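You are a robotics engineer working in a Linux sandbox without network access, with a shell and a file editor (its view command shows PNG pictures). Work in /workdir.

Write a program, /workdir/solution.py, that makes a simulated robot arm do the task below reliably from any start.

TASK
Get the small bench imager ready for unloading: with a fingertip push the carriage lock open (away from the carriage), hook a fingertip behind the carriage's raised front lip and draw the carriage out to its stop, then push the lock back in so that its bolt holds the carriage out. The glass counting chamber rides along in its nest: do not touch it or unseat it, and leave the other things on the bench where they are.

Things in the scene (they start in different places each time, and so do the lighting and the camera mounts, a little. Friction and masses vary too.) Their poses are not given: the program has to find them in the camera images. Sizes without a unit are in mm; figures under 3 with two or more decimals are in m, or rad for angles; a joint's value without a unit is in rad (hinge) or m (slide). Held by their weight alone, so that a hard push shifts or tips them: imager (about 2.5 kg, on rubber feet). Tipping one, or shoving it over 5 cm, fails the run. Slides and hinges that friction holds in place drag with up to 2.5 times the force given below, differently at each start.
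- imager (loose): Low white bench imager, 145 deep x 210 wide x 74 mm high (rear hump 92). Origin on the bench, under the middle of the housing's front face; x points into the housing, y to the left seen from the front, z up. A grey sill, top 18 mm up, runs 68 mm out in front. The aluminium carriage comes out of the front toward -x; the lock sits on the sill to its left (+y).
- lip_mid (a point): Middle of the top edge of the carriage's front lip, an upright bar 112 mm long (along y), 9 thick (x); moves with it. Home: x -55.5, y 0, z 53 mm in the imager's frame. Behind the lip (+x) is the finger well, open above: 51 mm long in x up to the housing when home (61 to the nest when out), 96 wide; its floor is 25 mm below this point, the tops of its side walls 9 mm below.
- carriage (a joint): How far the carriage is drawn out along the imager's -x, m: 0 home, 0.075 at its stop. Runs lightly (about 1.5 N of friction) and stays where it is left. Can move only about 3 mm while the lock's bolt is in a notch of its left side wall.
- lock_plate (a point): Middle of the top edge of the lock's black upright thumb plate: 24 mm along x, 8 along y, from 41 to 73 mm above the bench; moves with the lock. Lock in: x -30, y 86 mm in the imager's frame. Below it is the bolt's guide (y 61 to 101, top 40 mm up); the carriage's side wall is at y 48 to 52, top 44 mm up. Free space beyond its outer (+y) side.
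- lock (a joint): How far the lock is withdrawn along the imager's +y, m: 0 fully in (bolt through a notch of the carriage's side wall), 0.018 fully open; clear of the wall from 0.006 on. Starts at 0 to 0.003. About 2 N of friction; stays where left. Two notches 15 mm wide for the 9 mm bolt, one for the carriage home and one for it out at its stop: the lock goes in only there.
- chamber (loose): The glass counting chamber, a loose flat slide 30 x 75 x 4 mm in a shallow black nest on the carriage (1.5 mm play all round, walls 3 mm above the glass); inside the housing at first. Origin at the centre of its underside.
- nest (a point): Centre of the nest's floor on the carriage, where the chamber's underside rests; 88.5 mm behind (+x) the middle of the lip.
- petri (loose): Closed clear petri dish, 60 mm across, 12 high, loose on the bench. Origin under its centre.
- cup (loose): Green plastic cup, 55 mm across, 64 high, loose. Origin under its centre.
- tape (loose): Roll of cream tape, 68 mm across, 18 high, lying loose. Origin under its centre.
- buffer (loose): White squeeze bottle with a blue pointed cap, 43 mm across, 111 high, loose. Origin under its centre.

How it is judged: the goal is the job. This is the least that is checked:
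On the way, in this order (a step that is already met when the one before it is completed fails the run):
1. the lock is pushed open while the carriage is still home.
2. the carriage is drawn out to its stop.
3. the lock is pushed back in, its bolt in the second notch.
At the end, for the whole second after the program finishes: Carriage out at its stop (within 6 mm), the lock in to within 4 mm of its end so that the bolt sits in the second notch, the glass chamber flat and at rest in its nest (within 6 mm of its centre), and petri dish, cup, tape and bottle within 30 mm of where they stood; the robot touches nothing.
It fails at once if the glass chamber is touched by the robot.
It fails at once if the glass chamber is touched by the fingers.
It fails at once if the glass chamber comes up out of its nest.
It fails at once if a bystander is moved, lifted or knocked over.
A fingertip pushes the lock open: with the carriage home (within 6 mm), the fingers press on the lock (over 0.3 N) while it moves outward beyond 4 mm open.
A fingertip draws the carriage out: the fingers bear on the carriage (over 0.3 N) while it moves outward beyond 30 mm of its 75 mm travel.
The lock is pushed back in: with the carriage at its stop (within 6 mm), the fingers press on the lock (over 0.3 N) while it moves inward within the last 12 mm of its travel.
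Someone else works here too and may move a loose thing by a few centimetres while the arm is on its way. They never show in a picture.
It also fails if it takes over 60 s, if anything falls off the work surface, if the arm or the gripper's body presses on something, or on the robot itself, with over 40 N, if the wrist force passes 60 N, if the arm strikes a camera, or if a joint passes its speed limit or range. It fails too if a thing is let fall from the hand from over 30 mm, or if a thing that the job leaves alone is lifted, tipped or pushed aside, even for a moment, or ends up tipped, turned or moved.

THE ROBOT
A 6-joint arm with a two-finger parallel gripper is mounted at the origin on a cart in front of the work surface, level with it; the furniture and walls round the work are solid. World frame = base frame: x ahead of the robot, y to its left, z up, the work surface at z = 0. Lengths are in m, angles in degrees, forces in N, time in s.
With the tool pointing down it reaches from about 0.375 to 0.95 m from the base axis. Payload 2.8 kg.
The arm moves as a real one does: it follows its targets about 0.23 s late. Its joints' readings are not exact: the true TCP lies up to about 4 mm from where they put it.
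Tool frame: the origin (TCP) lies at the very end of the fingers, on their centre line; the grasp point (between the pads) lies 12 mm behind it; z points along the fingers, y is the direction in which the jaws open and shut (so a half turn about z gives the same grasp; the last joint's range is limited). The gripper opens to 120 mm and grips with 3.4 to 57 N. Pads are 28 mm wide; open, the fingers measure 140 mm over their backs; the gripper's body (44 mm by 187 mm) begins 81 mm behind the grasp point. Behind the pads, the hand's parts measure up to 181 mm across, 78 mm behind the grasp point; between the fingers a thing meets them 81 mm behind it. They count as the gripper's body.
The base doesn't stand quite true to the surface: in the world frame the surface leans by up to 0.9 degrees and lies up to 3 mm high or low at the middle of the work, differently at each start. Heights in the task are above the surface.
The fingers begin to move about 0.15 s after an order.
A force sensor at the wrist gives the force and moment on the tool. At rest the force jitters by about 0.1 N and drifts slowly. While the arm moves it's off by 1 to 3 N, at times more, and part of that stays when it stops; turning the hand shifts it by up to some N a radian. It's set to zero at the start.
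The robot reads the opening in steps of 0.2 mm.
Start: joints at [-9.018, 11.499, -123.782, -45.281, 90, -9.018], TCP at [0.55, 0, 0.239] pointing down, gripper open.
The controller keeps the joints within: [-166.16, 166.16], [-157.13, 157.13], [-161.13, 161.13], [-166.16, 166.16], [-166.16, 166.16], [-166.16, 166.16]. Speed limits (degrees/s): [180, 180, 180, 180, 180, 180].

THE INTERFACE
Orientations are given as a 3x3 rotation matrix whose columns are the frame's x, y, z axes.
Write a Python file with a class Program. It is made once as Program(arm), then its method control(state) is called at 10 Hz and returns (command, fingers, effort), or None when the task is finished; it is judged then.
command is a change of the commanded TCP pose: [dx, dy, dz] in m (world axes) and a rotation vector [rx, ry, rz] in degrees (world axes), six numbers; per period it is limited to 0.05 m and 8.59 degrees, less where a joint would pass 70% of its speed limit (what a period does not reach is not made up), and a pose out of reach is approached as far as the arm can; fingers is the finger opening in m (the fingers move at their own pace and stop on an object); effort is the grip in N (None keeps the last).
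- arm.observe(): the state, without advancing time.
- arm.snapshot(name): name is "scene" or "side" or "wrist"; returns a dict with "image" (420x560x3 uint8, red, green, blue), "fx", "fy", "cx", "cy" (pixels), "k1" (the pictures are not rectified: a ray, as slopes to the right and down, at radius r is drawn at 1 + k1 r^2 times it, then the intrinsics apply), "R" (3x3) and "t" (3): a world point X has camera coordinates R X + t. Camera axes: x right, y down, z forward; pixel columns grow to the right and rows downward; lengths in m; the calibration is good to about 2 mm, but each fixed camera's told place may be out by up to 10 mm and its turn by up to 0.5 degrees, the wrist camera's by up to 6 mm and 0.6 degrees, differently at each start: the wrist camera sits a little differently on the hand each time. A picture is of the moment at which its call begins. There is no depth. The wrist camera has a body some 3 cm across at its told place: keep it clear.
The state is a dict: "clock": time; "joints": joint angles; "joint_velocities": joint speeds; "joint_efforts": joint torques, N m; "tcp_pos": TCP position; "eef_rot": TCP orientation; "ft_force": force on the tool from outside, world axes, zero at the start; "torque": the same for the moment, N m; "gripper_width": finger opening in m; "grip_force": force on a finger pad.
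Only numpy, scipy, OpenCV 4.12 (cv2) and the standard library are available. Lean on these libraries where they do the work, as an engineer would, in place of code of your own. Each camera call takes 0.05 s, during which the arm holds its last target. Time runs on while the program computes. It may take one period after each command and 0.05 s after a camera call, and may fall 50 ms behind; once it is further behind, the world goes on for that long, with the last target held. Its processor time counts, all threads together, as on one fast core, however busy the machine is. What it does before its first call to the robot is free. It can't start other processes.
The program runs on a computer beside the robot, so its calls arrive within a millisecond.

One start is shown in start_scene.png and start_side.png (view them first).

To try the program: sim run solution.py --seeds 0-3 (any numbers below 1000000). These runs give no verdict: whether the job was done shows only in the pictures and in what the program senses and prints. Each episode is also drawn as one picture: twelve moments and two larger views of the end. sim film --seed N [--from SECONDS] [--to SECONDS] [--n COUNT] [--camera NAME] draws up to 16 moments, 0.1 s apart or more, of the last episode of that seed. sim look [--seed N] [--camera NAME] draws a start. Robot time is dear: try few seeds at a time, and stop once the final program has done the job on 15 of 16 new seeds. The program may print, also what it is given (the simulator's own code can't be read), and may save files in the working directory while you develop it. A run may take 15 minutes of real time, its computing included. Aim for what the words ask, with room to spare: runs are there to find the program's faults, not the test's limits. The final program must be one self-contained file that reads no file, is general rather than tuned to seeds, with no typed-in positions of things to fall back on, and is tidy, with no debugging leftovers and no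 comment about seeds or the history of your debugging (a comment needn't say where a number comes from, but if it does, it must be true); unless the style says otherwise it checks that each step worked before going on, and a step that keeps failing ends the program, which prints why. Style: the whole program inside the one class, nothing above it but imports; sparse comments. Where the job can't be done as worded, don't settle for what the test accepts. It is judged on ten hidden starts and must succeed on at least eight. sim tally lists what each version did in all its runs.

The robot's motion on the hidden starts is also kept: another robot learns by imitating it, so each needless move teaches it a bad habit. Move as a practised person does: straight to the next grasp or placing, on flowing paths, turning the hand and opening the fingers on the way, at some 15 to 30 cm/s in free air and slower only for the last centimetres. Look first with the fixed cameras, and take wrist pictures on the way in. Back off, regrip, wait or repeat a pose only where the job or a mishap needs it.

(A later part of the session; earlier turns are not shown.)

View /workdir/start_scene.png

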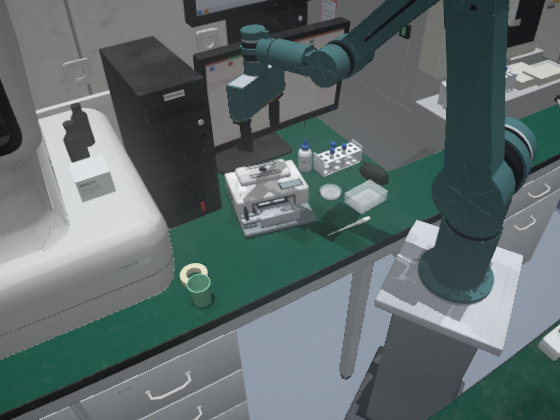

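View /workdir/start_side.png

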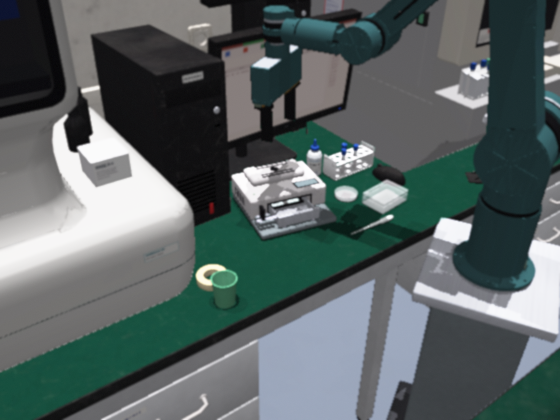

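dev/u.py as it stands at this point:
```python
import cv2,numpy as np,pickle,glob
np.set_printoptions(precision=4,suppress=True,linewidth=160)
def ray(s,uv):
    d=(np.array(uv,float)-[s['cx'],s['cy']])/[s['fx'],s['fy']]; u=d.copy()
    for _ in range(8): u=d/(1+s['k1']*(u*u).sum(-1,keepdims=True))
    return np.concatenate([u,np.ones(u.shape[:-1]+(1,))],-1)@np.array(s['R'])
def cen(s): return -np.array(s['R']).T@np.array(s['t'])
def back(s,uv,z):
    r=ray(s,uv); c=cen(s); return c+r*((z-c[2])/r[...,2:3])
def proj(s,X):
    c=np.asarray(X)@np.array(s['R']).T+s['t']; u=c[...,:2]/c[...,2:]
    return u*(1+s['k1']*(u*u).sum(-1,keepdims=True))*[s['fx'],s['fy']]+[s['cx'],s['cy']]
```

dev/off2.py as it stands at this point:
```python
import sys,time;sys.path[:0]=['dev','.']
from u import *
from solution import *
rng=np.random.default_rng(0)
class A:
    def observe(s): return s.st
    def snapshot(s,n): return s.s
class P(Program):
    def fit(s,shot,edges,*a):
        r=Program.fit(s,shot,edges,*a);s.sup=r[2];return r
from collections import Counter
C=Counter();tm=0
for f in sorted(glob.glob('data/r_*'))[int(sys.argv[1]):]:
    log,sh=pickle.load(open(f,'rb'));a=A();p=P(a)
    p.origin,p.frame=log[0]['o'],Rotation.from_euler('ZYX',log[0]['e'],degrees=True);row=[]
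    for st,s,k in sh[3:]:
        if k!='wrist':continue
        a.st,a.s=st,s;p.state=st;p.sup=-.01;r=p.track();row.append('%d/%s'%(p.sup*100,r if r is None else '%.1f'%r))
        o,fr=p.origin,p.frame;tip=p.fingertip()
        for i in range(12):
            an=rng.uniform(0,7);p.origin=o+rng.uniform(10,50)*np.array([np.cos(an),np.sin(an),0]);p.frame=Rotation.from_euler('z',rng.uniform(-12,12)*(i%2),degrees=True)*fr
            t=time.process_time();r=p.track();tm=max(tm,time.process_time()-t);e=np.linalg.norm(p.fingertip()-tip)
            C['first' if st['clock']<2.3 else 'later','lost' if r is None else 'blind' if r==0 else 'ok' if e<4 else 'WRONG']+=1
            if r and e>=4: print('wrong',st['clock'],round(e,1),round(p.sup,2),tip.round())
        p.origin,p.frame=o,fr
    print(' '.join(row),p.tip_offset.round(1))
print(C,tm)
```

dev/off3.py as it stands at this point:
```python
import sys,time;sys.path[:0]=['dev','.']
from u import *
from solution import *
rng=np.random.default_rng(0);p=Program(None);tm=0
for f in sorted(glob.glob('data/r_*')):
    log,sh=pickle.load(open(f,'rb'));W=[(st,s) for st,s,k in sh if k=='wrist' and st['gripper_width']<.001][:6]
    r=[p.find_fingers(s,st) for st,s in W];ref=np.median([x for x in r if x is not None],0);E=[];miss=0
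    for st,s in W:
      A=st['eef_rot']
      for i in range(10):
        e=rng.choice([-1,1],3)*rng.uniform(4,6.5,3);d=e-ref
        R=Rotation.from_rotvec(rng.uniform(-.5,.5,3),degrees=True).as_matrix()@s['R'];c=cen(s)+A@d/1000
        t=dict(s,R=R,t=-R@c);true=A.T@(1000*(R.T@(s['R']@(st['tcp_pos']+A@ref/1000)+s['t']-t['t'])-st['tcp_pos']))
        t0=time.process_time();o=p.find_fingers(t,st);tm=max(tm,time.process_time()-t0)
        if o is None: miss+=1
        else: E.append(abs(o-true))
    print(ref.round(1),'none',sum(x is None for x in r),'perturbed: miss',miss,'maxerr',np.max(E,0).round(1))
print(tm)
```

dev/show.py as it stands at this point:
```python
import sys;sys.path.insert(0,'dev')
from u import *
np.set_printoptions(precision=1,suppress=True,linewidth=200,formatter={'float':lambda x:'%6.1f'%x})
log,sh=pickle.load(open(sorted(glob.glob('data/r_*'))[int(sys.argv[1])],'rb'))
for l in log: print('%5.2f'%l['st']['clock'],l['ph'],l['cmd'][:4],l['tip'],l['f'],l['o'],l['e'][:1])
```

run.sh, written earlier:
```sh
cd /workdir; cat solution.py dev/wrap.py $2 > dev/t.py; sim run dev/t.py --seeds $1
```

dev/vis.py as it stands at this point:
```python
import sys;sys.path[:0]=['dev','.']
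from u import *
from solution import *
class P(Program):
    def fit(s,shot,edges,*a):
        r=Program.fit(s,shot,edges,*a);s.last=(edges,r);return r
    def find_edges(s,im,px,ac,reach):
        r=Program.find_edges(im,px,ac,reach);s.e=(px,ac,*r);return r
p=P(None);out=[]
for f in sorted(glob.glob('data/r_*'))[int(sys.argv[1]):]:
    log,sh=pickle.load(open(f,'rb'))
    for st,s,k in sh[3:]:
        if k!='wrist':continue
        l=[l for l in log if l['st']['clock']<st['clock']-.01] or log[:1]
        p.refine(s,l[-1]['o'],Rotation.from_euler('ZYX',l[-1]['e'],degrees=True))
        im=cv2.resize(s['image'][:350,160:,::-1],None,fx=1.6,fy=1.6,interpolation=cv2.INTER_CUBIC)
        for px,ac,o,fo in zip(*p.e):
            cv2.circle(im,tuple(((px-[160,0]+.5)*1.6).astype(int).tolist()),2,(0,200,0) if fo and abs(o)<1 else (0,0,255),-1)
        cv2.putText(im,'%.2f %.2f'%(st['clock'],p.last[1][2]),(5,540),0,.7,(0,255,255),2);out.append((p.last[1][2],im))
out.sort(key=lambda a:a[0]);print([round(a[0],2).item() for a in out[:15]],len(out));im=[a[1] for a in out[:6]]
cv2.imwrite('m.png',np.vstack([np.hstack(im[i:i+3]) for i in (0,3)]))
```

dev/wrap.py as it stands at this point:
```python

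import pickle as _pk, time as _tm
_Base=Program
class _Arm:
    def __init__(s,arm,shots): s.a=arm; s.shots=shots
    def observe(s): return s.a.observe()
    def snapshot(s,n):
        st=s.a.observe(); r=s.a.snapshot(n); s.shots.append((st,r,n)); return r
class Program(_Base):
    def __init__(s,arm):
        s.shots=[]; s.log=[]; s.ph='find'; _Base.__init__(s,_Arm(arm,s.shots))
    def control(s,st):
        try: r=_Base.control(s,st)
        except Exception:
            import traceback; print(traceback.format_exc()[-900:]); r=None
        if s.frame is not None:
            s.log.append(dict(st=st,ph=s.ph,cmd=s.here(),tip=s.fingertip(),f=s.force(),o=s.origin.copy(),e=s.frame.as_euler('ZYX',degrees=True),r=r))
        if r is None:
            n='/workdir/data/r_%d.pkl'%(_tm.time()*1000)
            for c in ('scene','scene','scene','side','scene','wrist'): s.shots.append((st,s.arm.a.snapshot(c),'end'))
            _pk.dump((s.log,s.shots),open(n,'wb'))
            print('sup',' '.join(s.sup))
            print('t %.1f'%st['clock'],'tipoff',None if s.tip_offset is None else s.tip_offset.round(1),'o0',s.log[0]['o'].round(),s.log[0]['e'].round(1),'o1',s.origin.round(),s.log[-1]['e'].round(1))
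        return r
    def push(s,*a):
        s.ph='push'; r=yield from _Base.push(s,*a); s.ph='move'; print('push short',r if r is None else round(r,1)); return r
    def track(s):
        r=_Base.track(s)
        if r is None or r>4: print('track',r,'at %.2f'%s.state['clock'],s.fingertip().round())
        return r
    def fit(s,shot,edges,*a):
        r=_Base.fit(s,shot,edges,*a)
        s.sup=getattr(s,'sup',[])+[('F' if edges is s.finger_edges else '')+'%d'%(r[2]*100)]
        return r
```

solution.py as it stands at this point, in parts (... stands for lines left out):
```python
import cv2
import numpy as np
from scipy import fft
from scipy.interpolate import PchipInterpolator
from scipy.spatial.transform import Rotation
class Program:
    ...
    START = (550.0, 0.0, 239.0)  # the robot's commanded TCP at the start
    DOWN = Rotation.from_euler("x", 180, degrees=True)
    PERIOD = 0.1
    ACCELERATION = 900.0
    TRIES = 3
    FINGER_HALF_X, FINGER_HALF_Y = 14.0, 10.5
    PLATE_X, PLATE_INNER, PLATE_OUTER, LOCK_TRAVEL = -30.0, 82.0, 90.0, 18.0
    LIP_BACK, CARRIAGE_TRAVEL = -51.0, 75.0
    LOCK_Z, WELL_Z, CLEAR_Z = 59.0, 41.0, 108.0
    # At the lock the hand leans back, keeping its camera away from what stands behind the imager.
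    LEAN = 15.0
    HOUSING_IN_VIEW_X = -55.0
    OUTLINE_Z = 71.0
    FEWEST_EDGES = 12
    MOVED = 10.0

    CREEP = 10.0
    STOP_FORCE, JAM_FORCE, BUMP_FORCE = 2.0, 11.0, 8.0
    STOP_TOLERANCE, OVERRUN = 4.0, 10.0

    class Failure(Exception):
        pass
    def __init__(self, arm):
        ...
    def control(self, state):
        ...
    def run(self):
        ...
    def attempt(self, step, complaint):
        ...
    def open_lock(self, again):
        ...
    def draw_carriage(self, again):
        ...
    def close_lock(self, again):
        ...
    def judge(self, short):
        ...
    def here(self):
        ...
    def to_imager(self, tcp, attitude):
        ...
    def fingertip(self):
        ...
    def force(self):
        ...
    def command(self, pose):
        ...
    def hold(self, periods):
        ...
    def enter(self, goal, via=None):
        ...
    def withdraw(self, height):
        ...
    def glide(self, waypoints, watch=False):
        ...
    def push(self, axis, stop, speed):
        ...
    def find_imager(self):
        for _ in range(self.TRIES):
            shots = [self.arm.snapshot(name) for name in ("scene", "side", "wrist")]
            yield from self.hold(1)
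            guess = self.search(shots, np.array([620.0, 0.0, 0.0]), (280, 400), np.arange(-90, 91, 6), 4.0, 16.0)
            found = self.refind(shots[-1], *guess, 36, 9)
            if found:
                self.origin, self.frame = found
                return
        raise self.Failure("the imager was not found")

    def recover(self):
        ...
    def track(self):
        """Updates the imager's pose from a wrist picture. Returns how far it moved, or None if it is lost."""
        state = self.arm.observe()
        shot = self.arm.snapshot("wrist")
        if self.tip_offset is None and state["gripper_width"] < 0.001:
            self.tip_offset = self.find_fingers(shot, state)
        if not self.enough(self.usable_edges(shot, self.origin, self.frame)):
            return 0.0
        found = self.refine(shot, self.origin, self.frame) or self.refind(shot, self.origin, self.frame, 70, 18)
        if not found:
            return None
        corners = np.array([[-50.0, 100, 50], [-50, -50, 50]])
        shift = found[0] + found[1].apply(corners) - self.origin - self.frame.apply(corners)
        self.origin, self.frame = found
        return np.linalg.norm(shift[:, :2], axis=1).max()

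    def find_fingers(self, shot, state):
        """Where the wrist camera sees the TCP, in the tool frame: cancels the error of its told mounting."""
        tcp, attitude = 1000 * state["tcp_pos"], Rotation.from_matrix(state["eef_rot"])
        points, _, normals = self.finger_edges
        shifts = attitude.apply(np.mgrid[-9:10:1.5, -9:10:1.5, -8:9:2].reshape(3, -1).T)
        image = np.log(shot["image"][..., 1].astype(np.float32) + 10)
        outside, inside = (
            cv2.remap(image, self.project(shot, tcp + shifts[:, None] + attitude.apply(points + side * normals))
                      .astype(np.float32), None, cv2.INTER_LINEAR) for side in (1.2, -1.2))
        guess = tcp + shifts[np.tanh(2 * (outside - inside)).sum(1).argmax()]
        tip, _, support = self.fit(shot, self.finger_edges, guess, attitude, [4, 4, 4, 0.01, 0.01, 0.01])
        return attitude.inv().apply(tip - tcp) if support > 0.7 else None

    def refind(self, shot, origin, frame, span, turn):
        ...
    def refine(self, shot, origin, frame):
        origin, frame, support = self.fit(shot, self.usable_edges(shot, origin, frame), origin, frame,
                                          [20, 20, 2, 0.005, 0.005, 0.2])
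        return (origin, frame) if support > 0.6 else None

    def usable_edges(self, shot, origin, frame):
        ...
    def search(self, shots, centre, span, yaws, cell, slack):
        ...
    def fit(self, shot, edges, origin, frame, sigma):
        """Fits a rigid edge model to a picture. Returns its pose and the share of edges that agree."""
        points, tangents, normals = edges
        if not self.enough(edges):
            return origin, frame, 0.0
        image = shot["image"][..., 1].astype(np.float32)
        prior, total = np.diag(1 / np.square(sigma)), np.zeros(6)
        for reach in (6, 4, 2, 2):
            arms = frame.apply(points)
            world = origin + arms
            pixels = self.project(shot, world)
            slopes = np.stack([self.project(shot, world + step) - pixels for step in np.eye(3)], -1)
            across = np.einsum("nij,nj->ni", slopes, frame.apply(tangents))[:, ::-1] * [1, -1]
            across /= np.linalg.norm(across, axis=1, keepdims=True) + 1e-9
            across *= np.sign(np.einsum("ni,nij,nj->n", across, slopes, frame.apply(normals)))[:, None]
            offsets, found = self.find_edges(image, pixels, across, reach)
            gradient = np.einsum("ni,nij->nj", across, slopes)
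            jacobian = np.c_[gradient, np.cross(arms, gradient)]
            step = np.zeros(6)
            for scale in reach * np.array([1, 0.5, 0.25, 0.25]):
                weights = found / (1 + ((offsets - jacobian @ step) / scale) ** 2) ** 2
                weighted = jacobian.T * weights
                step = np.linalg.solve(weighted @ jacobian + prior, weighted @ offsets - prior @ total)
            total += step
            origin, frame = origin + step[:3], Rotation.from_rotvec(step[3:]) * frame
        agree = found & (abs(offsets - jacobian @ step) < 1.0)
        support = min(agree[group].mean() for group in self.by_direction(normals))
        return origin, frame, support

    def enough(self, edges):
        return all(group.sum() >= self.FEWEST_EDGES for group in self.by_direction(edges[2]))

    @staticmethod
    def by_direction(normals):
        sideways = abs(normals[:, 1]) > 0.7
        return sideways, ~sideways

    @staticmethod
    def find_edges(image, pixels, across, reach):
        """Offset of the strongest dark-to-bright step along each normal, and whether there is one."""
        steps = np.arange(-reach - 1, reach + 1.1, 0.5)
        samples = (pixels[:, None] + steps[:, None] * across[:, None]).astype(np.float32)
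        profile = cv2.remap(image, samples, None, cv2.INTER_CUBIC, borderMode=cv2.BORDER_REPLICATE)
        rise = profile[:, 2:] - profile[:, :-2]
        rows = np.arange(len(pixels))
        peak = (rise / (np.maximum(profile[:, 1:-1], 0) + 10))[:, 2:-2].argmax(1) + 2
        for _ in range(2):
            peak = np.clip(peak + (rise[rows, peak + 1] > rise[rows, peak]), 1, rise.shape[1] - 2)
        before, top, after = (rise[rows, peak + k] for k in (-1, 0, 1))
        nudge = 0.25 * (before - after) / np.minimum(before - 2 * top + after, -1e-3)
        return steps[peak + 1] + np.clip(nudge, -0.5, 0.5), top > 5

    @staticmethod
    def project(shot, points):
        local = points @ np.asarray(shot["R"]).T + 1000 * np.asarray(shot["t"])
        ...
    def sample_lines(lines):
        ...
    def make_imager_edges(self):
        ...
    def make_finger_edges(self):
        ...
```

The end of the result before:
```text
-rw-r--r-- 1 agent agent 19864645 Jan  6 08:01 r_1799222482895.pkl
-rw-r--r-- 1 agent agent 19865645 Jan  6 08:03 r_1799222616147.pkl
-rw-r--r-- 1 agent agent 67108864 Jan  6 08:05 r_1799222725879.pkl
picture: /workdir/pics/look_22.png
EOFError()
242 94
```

```bash
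cd /workdir; python3 dev/vis.py -1
```

View /workdir/m.png

```text
[0.03, 0.04, 0.05, 0.05, 0.06, 0.06, 0.06, 0.06, 0.07, 0.1, 0.5, 0.5, 0.51, 0.51, 0.53] 46
```

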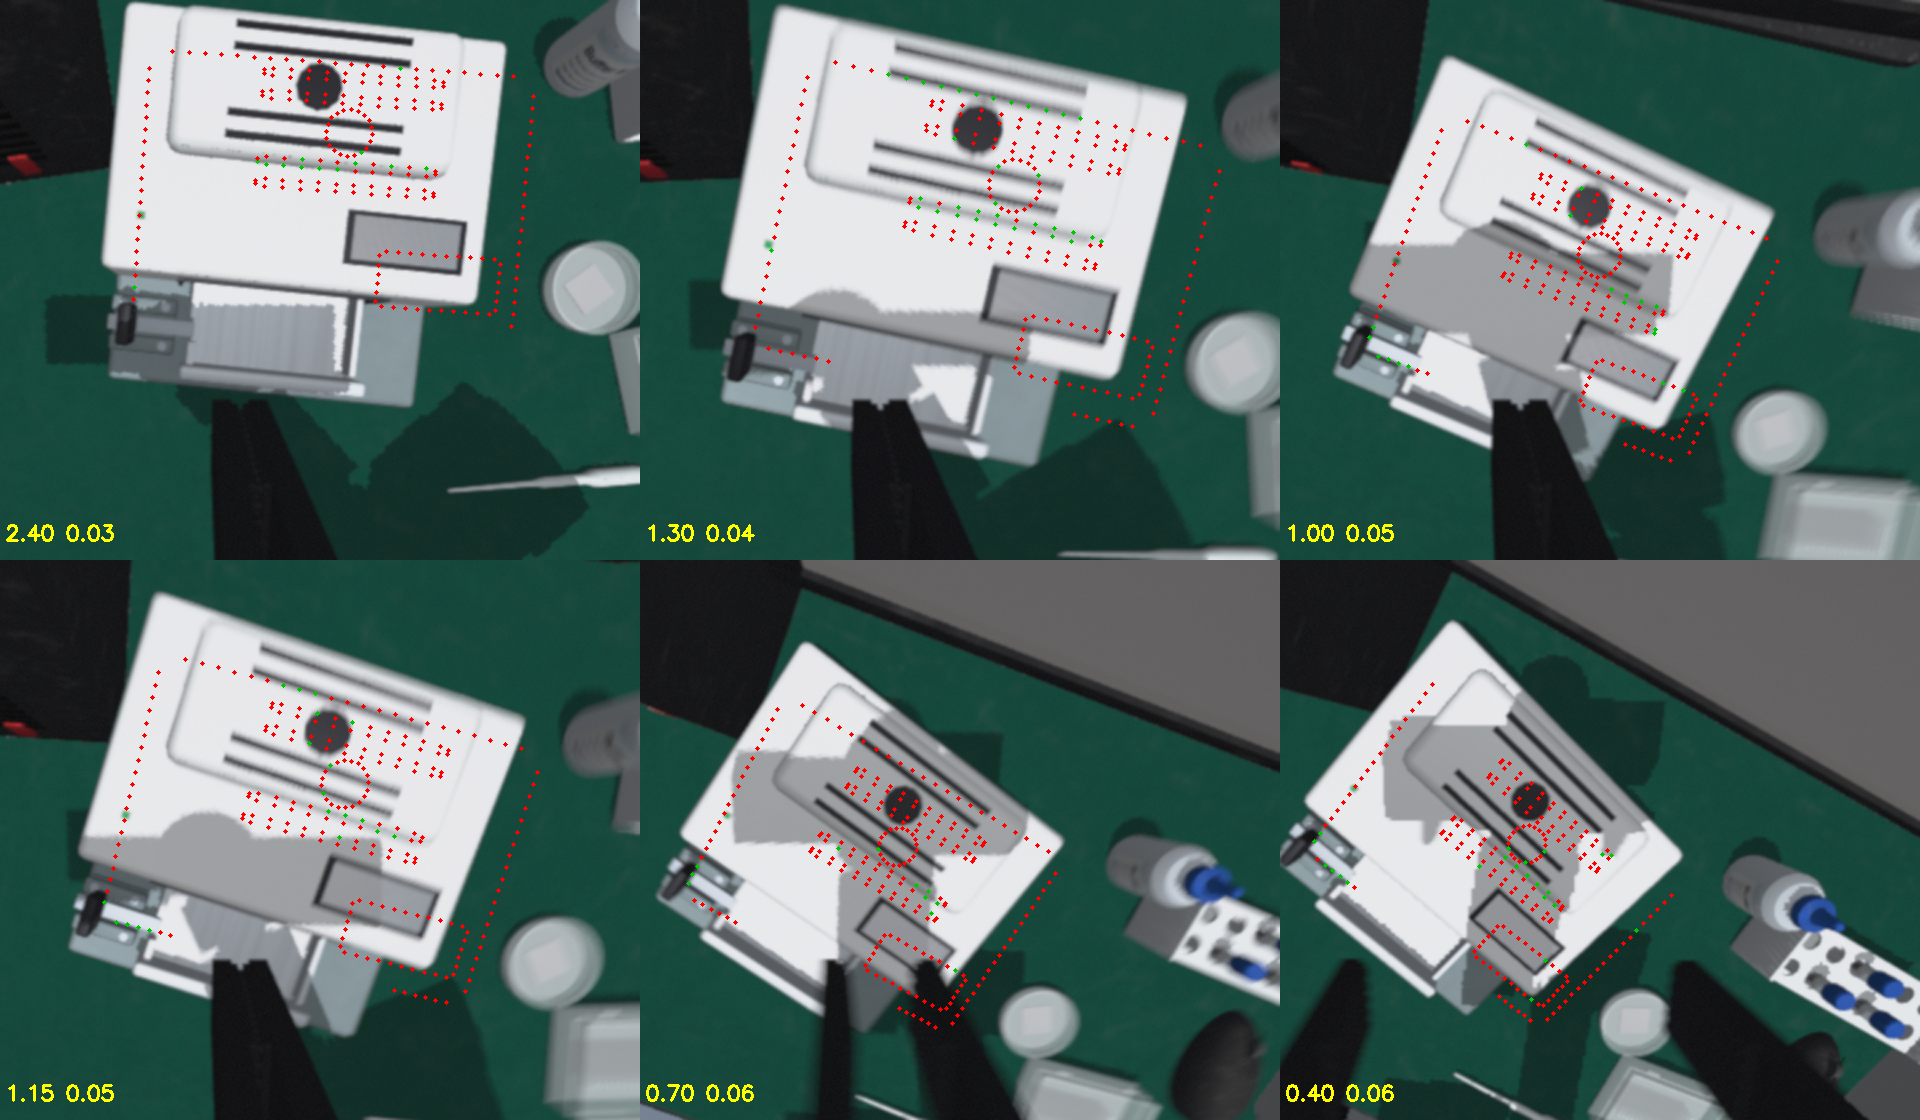

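```bash
cd /workdir; sed -i 's/out.sort(key=lambda a:a\[0\]);/out=[a for a in out if a[0]>.2];out.sort(key=lambda a:a[0]);/' dev/vis.py; python3 dev/vis.py -1
```

View /workdir/m.png

```text
[0.5, 0.5, 0.51, 0.51, 0.53, 0.69, 0.72, 0.72, 0.77, 0.78, 0.78, 0.81, 0.84, 0.85, 0.86] 36
```

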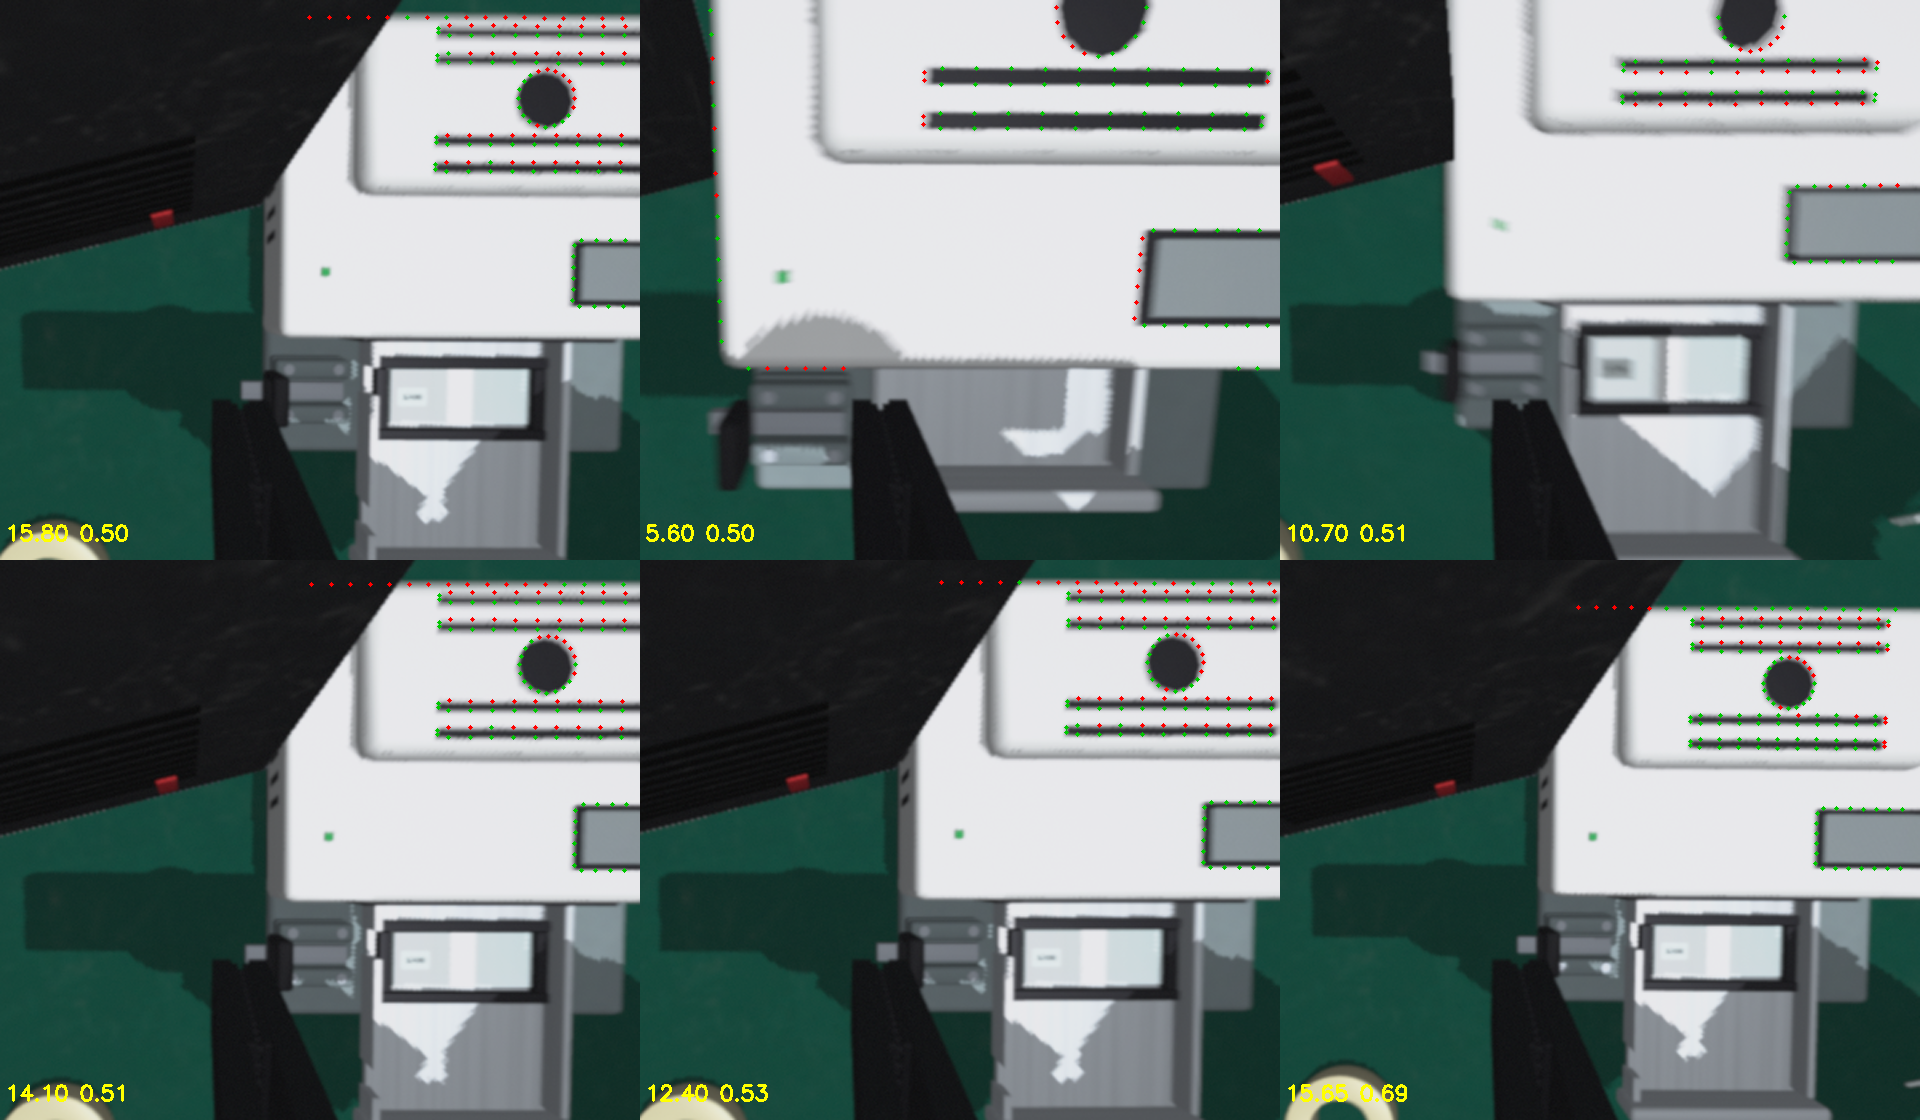

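```bash
cd /workdir; python3 - <<'E'
s=open('solution.py').read()
def rep(a,b):
    global s
    assert s.count(a)==1,a
    s=s.replace(a,b)
a=s.index('        """Offset of the strongest dark-to-bright');b=s.index("    @staticmethod\n    def project")
s=s[:a]+'''        """Offset of the strongest dark-to-bright step along each normal, and whether there is one.

        The offset is the centroid of the step's slope, which motion blur widens but does not shift.
        """
        steps = np.arange(-reach - 5, reach + 5.1, 0.5)
        samples = (pixels[:, None] + steps[:, None] * across[:, None]).astype(np.float32)
        profile = cv2.remap(image, samples, None, cv2.INTER_LINEAR, borderMode=cv2.BORDER_REPLICATE)
        rise, steps = profile[:, 2:] - profile[:, :-2], steps[1:-1]
        peak = np.where(abs(steps) <= reach, rise / (profile[:, 1:-1] + 40), -1).argmax(1)[:, None]
        top = np.take_along_axis(rise, peak, 1)
        weights = rise - 0.35 * top
        runs = np.cumsum(weights <= 0, 1)
        weights = np.maximum(weights, 0) * (runs == np.take_along_axis(runs, peak, 1))
        return (weights @ steps) / (weights.sum(1) + 1e-6), top[:, 0] > 4

'''+s[b:]
rep("for reach in (6, 4, 2, 2):","for reach in (6, 4, 3, 3):")
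rep("np.array([1, 0.5, 0.25, 0.25])","np.array([1, 0.7, 0.5, 0.5])")
rep("jacobian @ step) < 1.0)","jacobian @ step) < 1.8)")
a=s.index("        found = self.refine(shot, self.origin, self.frame) or");b=s.index("    def find_fingers")
s=s[:a]+'''        origin, frame, support = self.refine(shot, self.origin, self.frame)
        if support < self.SURE:
            doubtful = support > self.DOUBTFUL
            origin, frame, support = self.refind(shot, self.origin, self.frame, 70, 18)
            if support < self.SURE:
                return 0.0 if doubtful else None
        corners = np.array([[-50.0, 100, 50], [-50, -50, 50]])
        shift = origin + frame.apply(corners) - self.origin - self.frame.apply(corners)
        self.origin, self.frame = origin, frame
        return np.linalg.norm(shift[:, :2], axis=1).max()

'''+s[b:]
rep("""        origin, frame, support = self.fit(shot, self.usable_edges(shot, origin, frame), origin, frame,
                                          [20, 20, 2, 0.005, 0.005, 0.2])
        return (origin, frame) if support > 0.6 else None
""","""        edges = self.usable_edges(shot, origin, frame)
        return self.fit(shot, edges, origin, frame, [20, 20, 2, 0.005, 0.005, 0.2])
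""")
rep("""            found = self.refind(shots[-1], *guess, 36, 9)
            if found:
                self.origin, self.frame = found
""","""            origin, frame, support = self.refind(shots[-1], *guess, 36, 9)
            if support >= self.SURE:
                self.origin, self.frame = origin, frame
""")
rep("if support > 0.7 else None","if support >= self.SURE else None")
rep("    MOVED = 10.0\n","    SURE, DOUBTFUL = 0.7, 0.4\n    MOVED = 10.0\n")
open('solution.py','w').write(s)
s=open('dev/wrap.py').read()
s=s.replace("_pk.dump((s.log,s.shots)","_pk.dump((s.log,s.shots if len(s.shots)<70 else s.shots[:64]+s.shots[-6:])")
open('dev/wrap.py','w').write(s)
E
cat > dev/off2.py <<'E'
import sys,time;sys.path[:0]=['dev','.']
from u import *
from solution import *
rng=np.random.default_rng(0);BL=int(sys.argv[2])
class A:
    def observe(s): return s.st
    def snapshot(s,n): return s.s
class P(Program):
    def fit(s,shot,edges,*a):
        r=Program.fit(s,shot,edges,*a);s.sup=r[2];return r
from collections import Counter
C=Counter();tm=0
for f in sorted(glob.glob('data/r_*'))[int(sys.argv[1]):]:
    log,sh=pickle.load(open(f,'rb'));a=A();p=P(a)
    g=p.search([s for _,s,_ in sh[:3]],np.array([620.,0,0]),(280,400),np.arange(-90,91,6),4.,16.)
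    p.origin,p.frame,su=p.refind(sh[2][1],*g,36,9);row=['%d|'%(su*100)]
    for st,s,k in sh[3:]:
        if k!='wrist':continue
        if BL:
            an=rng.uniform(0,7);K=np.zeros((15,15),'f4')
            for t in np.linspace(-.5,.5,15)*BL: K[int(round(7+t*np.sin(an))),int(round(7+t*np.cos(an)))]+=1/15
            im=s['image'].copy();im[:235]=cv2.filter2D(im,-1,K)[:235];s=dict(s,image=im)
        a.st,a.s=st,s;p.state=st;p.sup=-.01;r=p.track();row.append('-' if p.sup<0 else '%d/%s'%(p.sup*100,r if r is None else '%.1f'%r))
        o,fr=p.origin,p.frame;tip=p.fingertip()
        for i in range(6):
            an=rng.uniform(0,7);p.origin=o+rng.uniform(10,50)*np.array([np.cos(an),np.sin(an),0]);p.frame=Rotation.from_euler('z',rng.uniform(-12,12)*(i%2),degrees=True)*fr
            t=time.process_time();r=p.track();tm=max(tm,time.process_time()-t);e=np.linalg.norm(p.fingertip()-tip)
            C['first' if st['clock']<1.7 else 'later','lost' if r is None else 'blind' if r==0 else 'ok' if e<6 else 'WRONG']+=1
            if r and e>=6: print('wrong',st['clock'],round(e,1),round(p.sup,2),tip.round())
        p.origin,p.frame=o,fr
    print(' '.join(row),p.tip_offset.round(1))
print(C,tm)
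E
python3 dev/off2.py -13 0; python3 dev/off2.py -6 6; python3 dev/off3.py
```

```text
100| 100/0.2 100/0.1 100/0.2 83/0.3 94/0.3 100/0.1 98/0.2 95/0.3 88/0.4 100/0.3 100/0.5 100/0.2 100/0.2 100/0.5 98/0.3 98/0.2 - 100/2.8 100/0.1 100/0.2 100/0.0 99/0.1 99/0.4 100/0.5 - [-2.3  0.9 -0.2]
100| 100/0.0 100/0.1 96/0.2 94/0.4 90/0.8 97/0.9 100/0.9 100/0.6 100/0.4 100/0.5 100/0.4 100/0.2 - - 100/0.4 100/0.2 100/0.2 100/0.1 100/0.9 100/0.8 100/0.7 - [ 1.5  1.4 -0.1]
99| 99/0.1 99/0.0 99/0.1 98/0.3 99/0.7 97/0.7 100/0.6 92/0.6 100/0.4 100/0.2 - - - 100/1.0 100/0.4 100/0.3 100/1.8 100/0.6 100/0.6 - [ 2.8 -1.5 -2. ]
100| 100/0.2 100/0.1 88/0.2 95/0.6 99/0.4 100/0.4 98/0.4 100/0.3 100/0.4 96/0.2 100/0.3 100/0.1 100/0.1 98/0.3 98/0.1 97/0.2 100/1.3 100/0.1 100/0.1 - [-1.3  0.3  0.4]
100| 100/0.1 100/0.1 89/0.4 94/0.7 100/0.8 100/1.0 99/0.7 100/0.2 100/0.2 100/0.1 100/0.7 100/0.2 100/0.7 100/0.3 100/0.4 100/0.2 100/1.6 100/0.6 100/0.4 - [ 1.2  2.2 -1.2]
100| 100/0.1 100/0.0 100/0.3 93/0.1 100/0.3 100/0.1 100/0.3 100/0.3 100/0.3 91/0.5 100/0.3 100/0.4 - - 100/0.5 100/0.3 100/2.1 100/0.4 100/0.4 [ 1.2 -0.8 -0.7]
100| 100/0.1 100/0.0 100/0.2 94/0.3 100/0.4 100/0.4 100/0.4 100/0.4 100/0.4 100/0.4 100/0.1 100/0.2 - - - 96/0.4 100/0.3 100/1.2 100/0.6 100/0.3 [ 2.9 -0.5  0.1]
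100| 100/0.1 100/0.1 100/0.2 82/0.4 90/0.6 98/0.5 100/0.3 100/0.3 100/0.2 100/0.1 100/0.1 100/0.3 100/0.4 100/0.1 100/0.7 100/0.7 100/0.6 100/2.4 100/0.7 100/0.3 [-0.5 -0.2 -3.4]
100| 100/0.0 100/0.0 100/0.1 93/0.1 100/0.2 99/0.2 100/0.2 100/0.1 100/0.2 100/0.2 100/0.2 100/0.2 100/0.0 100/0.3 100/0.3 100/0.2 100/0.2 100/0.2 100/0.4 [-1.   0.   3.6]
99| 98/0.1 99/0.0 91/0.5 91/0.8 100/1.0 98/1.1 100/1.1 100/1.1 100/1.0 100/0.6 100/0.3 100/1.7 100/0.1 100/0.4 98/0.2 100/0.1 [ 5.4 -5.3  4.1]
100| 100/0.1 100/0.0 97/0.3 92/0.4 100/0.4 100/0.5 100/0.5 99/0.5 99/0.5 98/0.4 100/0.2 100/0.4 100/0.2 89/0.4 98/0.5 98/0.2 100/0.4 100/0.2 100/0.3 [-1.5 -4.6  1.1]
99| 98/0.1 99/0.0 91/0.5 91/0.8 100/1.0 98/1.1 100/1.1 100/1.2 100/1.0 100/0.5 100/0.3 100/0.4 - 100/0.1 100/0.2 100/0.1 100/0.3 100/0.3 100/0.3 [ 5.4 -5.3  4.1]
100| 100/0.0 100/0.0 100/1.2 94/1.0 99/0.8 99/0.2 99/0.2 99/0.6 90/0.5 100/1.1 100/1.6 100/0.7 100/0.5 100/0.3 100/0.9 100/0.7 92/0.9 94/0.1 100/2.8 100/0.1 100/0.1 100/0.5 99/1.0 98/0.4 97/0.4 97/0.2 98/0.2 60/0.0 97/2.2 97/0.1 97/0.1 97/0.2 96/0.6 96/0.4 97/0.6 96/0.2 96/0.1 97/0.2 95/0.8 95/0.5 96/0.9 96/0.3 96/0.0 96/0.2 96/0.6 85/0.6 [-3.7 -2.3 -0.3]
Counter({('first', 'ok'): 773, ('later', 'ok'): 665, ('later', 'blind'): 228, ('later', 'lost'): 43, ('first', 'blind'): 1}) 0.031745359999999945
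100| 100/0.1 100/0.1 100/0.2 82/0.4 90/0.9 98/0.5 100/0.4 100/0.3 98/0.3 100/0.1 100/0.2 100/0.4 100/0.4 100/0.2 100/0.6 100/0.6 97/0.6 100/2.4 100/0.9 100/0.2 [-0.5 -0.2 -3.4]
100| 100/0.1 100/0.1 100/0.1 83/0.3 100/0.5 99/0.4 100/0.2 100/0.2 100/0.2 100/0.2 100/0.2 100/0.2 100/0.0 100/0.1 100/0.2 100/0.4 100/0.5 100/0.2 100/0.2 [-1.   0.   3.6]
99| 99/0.2 94/0.4 91/0.2 91/0.8 100/1.0 99/1.0 100/1.1 100/1.1 100/1.0 100/0.6 100/0.3 100/1.7 100/0.1 100/0.4 100/0.2 100/0.1 [ 5.4 -5.3  4.1]
100| 100/0.1 100/0.0 97/0.3 92/0.3 100/0.4 100/0.4 100/0.6 99/0.6 100/0.5 97/0.4 100/0.2 100/0.4 100/0.2 89/0.5 98/0.5 100/0.2 100/0.3 100/0.2 100/0.3 [-1.5 -4.6  1.1]
99| 99/0.2 100/0.1 91/0.5 91/0.8 100/1.0 98/1.3 100/1.0 100/1.1 100/1.1 100/0.6 100/0.3 100/0.4 - 100/0.1 100/0.2 100/0.1 100/0.4 100/0.5 100/0.3 [ 5.4 -5.3  4.1]
100| 98/0.1 97/0.0 96/1.2 94/1.1 98/0.8 99/0.1 98/0.3 98/0.6 90/0.5 91/1.2 100/1.6 100/0.7 100/0.4 100/0.4 100/0.7 100/0.9 100/0.9 97/0.2 98/2.6 100/0.1 100/0.1 100/0.5 99/1.0 98/0.3 97/0.5 97/0.3 97/0.2 75/1.5 97/2.5 97/0.2 97/0.1 97/0.2 96/0.4 96/0.5 96/0.5 96/0.2 96/0.1 96/0.4 95/0.7 89/0.5 96/0.7 96/0.4 96/0.1 96/0.2 96/0.4 85/0.8 [-3.7 -2.3 -0.3]
Counter({('later', 'ok'): 398, ('first', 'ok'): 354, ('later', 'blind'): 73, ('later', 'lost'): 9}) 0.031531060000000055
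[-2.3  0.7  0.2] none 0 perturbed: miss 0 maxerr [0.1 0.2 0.5]
[1.2 1.6 0.4] none 0 perturbed: miss 0 maxerr [0.7 0.4 1.9]
[ 2.6 -1.4 -1.6] none 0 perturbed: miss 0 maxerr [0.2 0.1 0.5]
[-1.5  0.3  0.9] none 0 perturbed: miss 0 maxerr [0.2 0.2 0.6]
[ 1.1  2.2 -0.9] none 0 perturbed: miss 0 maxerr [0.1 0.1 0.4]
[ 1.  -0.7 -0.3] none 0 perturbed: miss 0 maxerr [0.4 0.2 0.5]
[ 2.7 -0.4  0.4] none 0 perturbed: miss 0 maxerr [0.5 0.2 1.3]
[-0.8 -0.1 -3. ] none 0 perturbed: miss 0 maxerr [1.  0.4 2.5]
[-1.1  0.   3.9] none 0 perturbed: miss 0 maxerr [0.2 0.1 0.5]
[ 5.3 -5.3  4.5] none 0 perturbed: miss 0 maxerr [0.2 0.2 0.4]
[-1.6 -4.6  1.6] none 0 perturbed: miss 0 maxerr [0.2 0.1 0.5]
[ 5.3 -5.3  4.5] none 0 perturbed: miss 0 maxerr [0.2 0.2 0.4]
[-4.1 -2.1  0.5] none 0 perturbed: miss 0 maxerr [0.9 0.4 2.2]
0.017549740000000202
```

```bash
cd /workdir; python3 dev/show.py -2 | cut -c1-90 | awk '$2=="push"' | tail -62 | awk 'NR%1==0' | grep -B2 -A2 -E ' -?(9|1[0-9])\.[0-9][ \]][^[]*$' | head -0; python3 - <<'E'
import sys;sys.path.insert(0,'dev')
from u import *
log,sh=pickle.load(open(sorted(glob.glob('data/r_*'))[-2],'rb'))
for l in log:
    if np.linalg.norm(l['f'])>8: print('%.2f'%l['st']['clock'],l['tip'].round(1),l['f'].round(1))
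E
bash dev/run.sh 26 dev/inj.py; python3 dev/show.py -1 | cut -c1-100
```

```text
2.40 [-28.8  73.2  60.5] [-2.2 -5.8  5.2]
2.90 [-28.6  87.2  59.3] [-0.8 -5.1  6.2]
3.20 [-28.6  90.1  59. ] [-1.1 -6.   6.9]
3.30 [-28.5  90.2  58.8] [-2.3 -8.7  9.6]
3.40 [-28.5  90.3  58.7] [ -3.7 -11.1  11.7]
3.50 [-28.5  90.3  58.7] [ -3.6 -10.9  11.5]
6.15 [-112.7    0.1   40.7] [ 9.4 -0.1 -4.2]
6.25 [-112.7    0.1   40.7] [ 9.6  0.1 -4. ]
9.20 [-32.3  99.8  60.3] [-0.3  8.9 -0.1]
9.30 [-32.4  99.2  60.3] [-1.4  9.1  0.4]
seed 26: ran (11.3 s)
  peaks (forces smoothed over 0.04 s; joint_speed as a share of its limit): {'wrist_N': 10.81, 'joint_speed': 0.36}
  printed:
    track 44.554404324115076 at 1.45 [-47.  30. 127.]
    push short -0.7
    push short None
    push short 2.5
    Done: the carriage is out and locked.
    sup 100 F100 3 91 98 98 100 100 100 100 100 91 85 70 90 100
    t 9.7 tipoff [-4.  -2.1  0.4] o0 [486.  48.  -1.] [-36.6   0.1  -0. ] o1 [520.  54.  -4.] [-42.1   0.3   0.7]
seed 26 drawn, picture: /workdir/pics/film_17_26.png
1 run
 0.25 find [  70.4    5.2  233.9    2.0] [  76.0   -2.1  235.2] [  -0.2    0.1    0.2] [ 485.8   47.
 0.40 find [  52.7   15.1  220.8    4.5] [  76.0   -2.1  235.2] [  -0.1   -0.1    0.1] [ 485.8   47.
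 0.55 find [  31.1   27.2  199.6    6.9] [  75.2    0.6  235.6] [   0.2   -0.3    0.2] [ 485.8   47.
 0.70 find [  12.8   37.5  176.6    9.4] [  63.6    8.7  230.5] [   0.3    0.1    0.6] [ 485.8   47.
 0.85 find [  -2.5   46.1  153.3   11.9] [  45.8   19.2  214.0] [   0.5   -0.0   -1.7] [ 485.8   47.
 1.00 find [ -15.0   53.1  130.8   14.3] [  27.3   30.3  192.9] [  -0.2    0.6   -1.7] [ 485.8   47.
 1.15 find [ -26.1   59.3  108.7   15.0] [  10.8   40.3  170.3] [  -0.9    0.2   -1.0] [ 485.8   47.
 1.30 find [ -30.0   61.5   90.5   15.0] [  -3.5   48.8  147.6] [  -1.0   -0.8   -1.4] [ 485.8   47.
 1.45 find [ -61.2   33.8  108.0   15.1] [ -47.2   29.5  127.2] [  -0.8    0.3   -0.9] [ 519.7   52.
 1.65 find [ -51.6   42.3  108.0   15.0] [ -57.3   33.0  102.0] [  -0.0    0.5   -0.6] [ 519.7   52.
 1.75 find [ -35.4   56.7  108.0   15.0] [ -58.9   33.4  100.9] [   0.0    0.3    1.6] [ 519.7   52.
 1.85 find [ -30.2   61.3   96.5   15.0] [ -59.5   33.4  101.4] [  -1.2   -0.6   -0.6] [ 519.7   52.
 1.95 find [ -30.0   61.5   82.3   15.0] [ -53.5   40.7  102.6] [  -0.5    0.2    0.3] [ 521.7   52.
 2.10 find [ -30.0   61.5   71.1   15.0] [ -40.0   56.3  104.4] [   0.0   -0.1    1.2] [ 520.8   52.
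 2.25 find [ -30.0   61.5   59.0   15.0] [ -34.9   59.6   90.2] [   0.4   -0.1   -0.6] [ 520.4   51.
 2.40 push [ -30.0   66.0   59.0   15.0] [ -31.8   61.2   78.2] [  -0.0    0.5   -0.3] [ 520.4   51.
 2.50 push [ -30.0   70.5   59.0   15.0] [ -30.6   61.8   70.6] [  -0.1    0.6    0.5] [ 520.4   51.
 2.60 push [ -30.0   75.0   59.0   15.0] [ -30.6   61.8   62.4] [  -0.1   -0.0   -0.4] [ 520.4   51.
 2.70 push [ -30.0   79.5   59.0   15.0] [ -28.4   64.1   59.9] [   0.3    0.4    0.3] [ 520.4   51.
 2.80 push [ -30.0   84.0   59.0   15.0] [ -27.1   69.0   60.5] [  -0.0   -0.0   -0.1] [ 520.4   51.
 2.90 push [ -30.0   86.3   59.0   15.0] [ -27.3   74.2   60.8] [  -0.2    0.2    0.1] [ 520.4   51.
 3.00 push [ -30.0   87.4   59.0   15.0] [ -27.6   77.8   60.2] [   0.4   -2.9    2.7] [ 520.4   51.
 3.10 push [ -30.0   88.4   59.0   15.0] [ -27.9   81.9   60.0] [   1.6   -2.6    2.7] [ 520.4   51.
 3.20 push [ -30.0   89.4   59.0   15.0] [ -28.8   84.5   59.3] [   1.3   -2.8    1.9] [ 520.4   51.
 3.30 push [ -30.0   90.4   59.0   15.0] [ -29.2   86.2   58.9] [   1.9   -2.6    1.7] [ 520.4   51.
 3.40 push [ -30.0   91.4   59.0   15.0] [ -29.3   87.6   58.9] [   2.1   -2.5    2.0] [ 520.4   51.
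 3.50 push [ -30.0   92.4   59.0   15.0] [ -29.5   88.7   58.7] [   2.0   -3.0    2.0] [ 520.4   51.
 3.60 push [ -30.0   93.4   59.0   15.0] [ -29.5   89.8   58.7] [   1.9   -2.8    1.9] [ 520.4   51.
 3.70 push [ -30.0   84.2   59.0   15.0] [ -29.5   90.2   58.5] [   0.7   -5.7    4.0] [ 520.4   51.
 3.80 push [ -30.0   81.4   59.0   15.0] [ -29.4   90.4   58.4] [  -0.0   -8.8    6.5] [ 520.4   51.
 3.90 push [ -30.0   78.4   59.0   15.0] [ -29.4   90.4   58.4] [  -0.1   -8.6    6.4] [ 520.4   51.
 4.00 move [ -27.4   60.9   62.7   10.4] [ -29.9   90.4   57.4] [   2.3   -1.0    0.9] [ 519.6   52.
 4.15 move [ -26.3   37.1   61.7    5.1] [ -32.0   85.7   56.3] [   0.5    0.3    0.7] [ 519.6   51.
 4.30 move [ -26.0   16.9   57.3    1.6] [ -30.6   72.5   56.2] [   1.1    0.2    0.9] [ 519.5   50.
 4.45 move [ -26.0    5.0   48.0    0.3] [ -27.1   52.9   57.8] [   1.5   -0.9    0.7] [ 519.6   51.
 4.60 move [ -26.0    0.0   41.0   -0.0] [ -25.5   31.3   56.4] [   0.4   -0.8    0.2] [ 520.0   51.
 4.75 push [ -32.3   -0.0   41.0   -0.0] [ -25.4   14.5   51.1] [  -0.1   -1.0   -0.3] [ 520.0   51.
 4.85 push [ -40.0    0.0   41.0   -0.0] [ -24.9    8.3   49.2] [   0.2    0.2    1.2] [ 520.0   51.
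 4.95 push [ -49.1    0.0   41.0   -0.0] [ -27.9    3.1   44.4] [   0.0   -0.5   -0.2] [ 520.0   51.
 5.05 push [ -59.5   -0.0   41.0   -0.0] [ -31.9    1.0   42.5] [   0.1    0.4    0.0] [ 520.0   51.
 5.15 push [ -70.5   -0.0   41.0   -0.0] [ -37.1   -0.9   41.6] [   2.4    0.1   -0.3] [ 520.0   51.
 5.25 push [ -81.5   -0.0   41.0   -0.0] [ -45.0   -1.0   41.5] [   2.8   -0.8    1.8] [ 520.0   51.
 5.35 push [ -91.7   -0.0   41.0   -0.0] [ -55.8   -0.7   41.1] [   2.6   -1.9    1.5] [ 520.0   51.
 5.45 push [ -96.9    0.0   41.0   -0.0] [ -67.3   -0.4   40.7] [   2.3   -1.6    1.5] [ 520.0   51.
 5.55 push [ -99.4    0.0   41.0   -0.0] [ -78.4   -0.2   40.5] [   2.1   -1.9    1.5] [ 520.0   51.
 5.65 push [-100.7    0.0   41.0   -0.0] [ -87.8   -0.0   40.3] [   1.2   -1.7    0.9] [ 520.0   51.
 5.75 push [-101.7    0.0   41.0   -0.0] [ -94.0   -0.0   40.3] [   1.4   -1.8    0.5] [ 520.0   51.
 5.85 push [-102.7   -0.0   41.0   -0.0] [ -97.6   -0.1   40.3] [   1.7   -1.7   -0.1] [ 520.0   51.
 5.95 push [-103.7   -0.0   41.0   -0.0] [ -99.7   -0.1   40.3] [   1.5   -1.4   -0.7] [ 520.0   51.
 6.05 push [-104.7   -0.0   41.0   -0.0] [-101.2    0.0   40.4] [   1.7   -1.2   -1.0] [ 520.0   51.
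 6.15 push [-105.7   -0.0   41.0   -0.0] [-102.3    0.1   40.4] [   1.6   -1.1   -1.2] [ 520.0   51.
 6.25 push [ -97.4    0.0   41.0   -0.0] [-103.4    0.1   40.5] [   1.8   -0.8   -1.1] [ 520.0   51.
 6.35 push [ -95.5   -0.0   41.0   -0.0] [-104.5    0.1   40.5] [   1.7   -0.6   -0.8] [ 520.0   51.
 6.45 push [ -92.6   -0.0   41.0   -0.0] [-104.6    0.4   40.6] [   1.2    0.3   -0.5] [ 520.0   51.
 6.55 move [ -88.6    2.9   52.8    0.6] [-103.8    0.1   40.5] [  -0.6   -0.2    0.6] [ 520.0   51.
 6.65 move [ -81.8   10.3   67.1    1.9] [ -99.9    0.3   40.2] [   0.5   -0.3    0.6] [ 520.0   51.
 6.75 move [ -74.3   22.6   78.9    4.3] [ -97.5   -0.5   40.2] [  -0.7   -0.8   -1.4] [ 520.0   51.
 6.85 move [ -65.4   41.1   89.7    7.6] [ -90.9    3.0   49.7] [  -0.5    0.2   -1.3] [ 520.0   51.
 6.95 move [ -56.1   63.3   95.0   10.6] [ -80.9    9.6   62.6] [   0.7   -0.2    0.2] [ 520.0   51.
 7.05 move [ -48.1   88.4   95.6   13.0] [ -73.0   21.7   74.7] [   1.4   -0.2    0.5] [ 520.0   51.
 7.15 move [ -41.9  109.2   95.9   14.5] [ -64.8   38.3   84.3] [   0.8    0.2    0.8] [ 520.0   51.
 7.25 move [ -37.1  121.2   96.0   15.0] [ -55.4   60.2   93.9] [  -0.1    0.0    1.3] [ 520.0   51.
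 7.35 move [ -32.0  128.5   80.0   15.0] [ -47.9   79.6   98.7] [  -0.5   -0.3    0.6] [ 521.7   53.
 7.50 move [ -32.0  128.5   67.6   15.0] [ -38.3  105.8   99.9] [  -0.4    0.6    0.3] [ 521.1   53.
 7.65 move [ -32.0  128.5   59.0   15.0] [ -31.5  121.8   93.0] [   0.0    0.0    0.3] [ 520.1   53.
 7.80 push [ -32.0  124.0   59.0   15.0] [ -31.5  125.6   76.0] [   0.1    0.3   -0.8] [ 520.1   53.
 7.90 push [ -32.0  119.5   59.0   15.0] [ -31.4  127.5   68.8] [   0.2    0.7   -0.1] [ 520.1   53.
 8.00 push [ -32.0  115.0   59.0   15.0] [ -31.9  126.6   62.4] [   0.2   -0.3   -1.4] [ 520.1   53.
 8.10 push [ -32.0  110.5   59.0   15.0] [ -31.1  127.7   62.2] [   0.5    0.8    0.7] [ 520.1   53.
 8.20 push [ -32.0  106.0   59.0   15.0] [ -32.6  123.9   60.9] [  -0.4    0.5   -0.3] [ 520.1   53.
 8.30 push [ -32.0  103.7   59.0   15.0] [ -32.5  118.1   59.9] [   0.5   -0.1    0.4] [ 520.1   53.
 8.40 push [ -32.0  102.6   59.0   15.0] [ -32.5  114.2   59.9] [  -1.2    2.7    2.4] [ 520.1   53.
 8.50 push [ -32.0  101.6   59.0   15.0] [ -32.2  109.6   59.4] [  -0.8    2.7    2.8] [ 520.1   53.
 8.60 push [ -32.0  100.6   59.0   15.0] [ -31.9  106.0   58.8] [  -0.8    3.0    3.0] [ 520.1   53.
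 8.70 push [ -32.0   99.6   59.0   15.0] [ -32.1  105.3   58.9] [   0.9    7.6    0.6] [ 520.1   53.
 8.80 push [ -32.0   98.6   59.0   15.0] [ -32.4  104.5   59.0] [   0.3    8.5    0.8] [ 520.1   53.
 8.90 push [ -32.0   97.6   59.0   15.0] [ -32.6  103.7   59.0] [  -0.3    9.4    1.3] [ 520.1   53.
 9.00 push [ -32.0  109.0   59.0   15.0] [ -32.8  103.0   59.0] [  -0.5    9.8    1.7] [ 520.1   53.
 9.10 push [ -32.0  111.2   59.0   15.0] [ -33.0  102.2   59.0] [  -1.5    9.4    2.6] [ 520.1   53.
 9.20 push [ -32.0  114.2   59.0   15.0] [ -32.9  102.2   59.0] [  -2.4    8.1    2.6] [ 520.1   53.
 9.30 move [ -32.0  114.2   71.0   15.0] [ -31.5  102.4   57.9] [  -0.8    1.5    0.8] [ 520.1   53.
 9.40 move [ -32.0  114.2   91.9   15.0] [ -30.9  105.3   57.5] [   0.1   -0.4    0.1] [ 520.1   53.
 9.50 move [ -32.0  114.2  102.2   15.0] [ -32.4  107.5   57.0] [   0.2   -0.1   -1.3] [ 520.1   53.
 9.60 move [ -32.0  114.2  110.0   15.0] [ -32.4  110.4   68.0] [  -0.3    0.1   -0.4] [ 520.1   53.
 9.70 move [ -32.0  114.2  110.0   15.0] [ -30.5  113.9   84.3] [  -0.7    0.3    0.5] [ 520.1   53.
```

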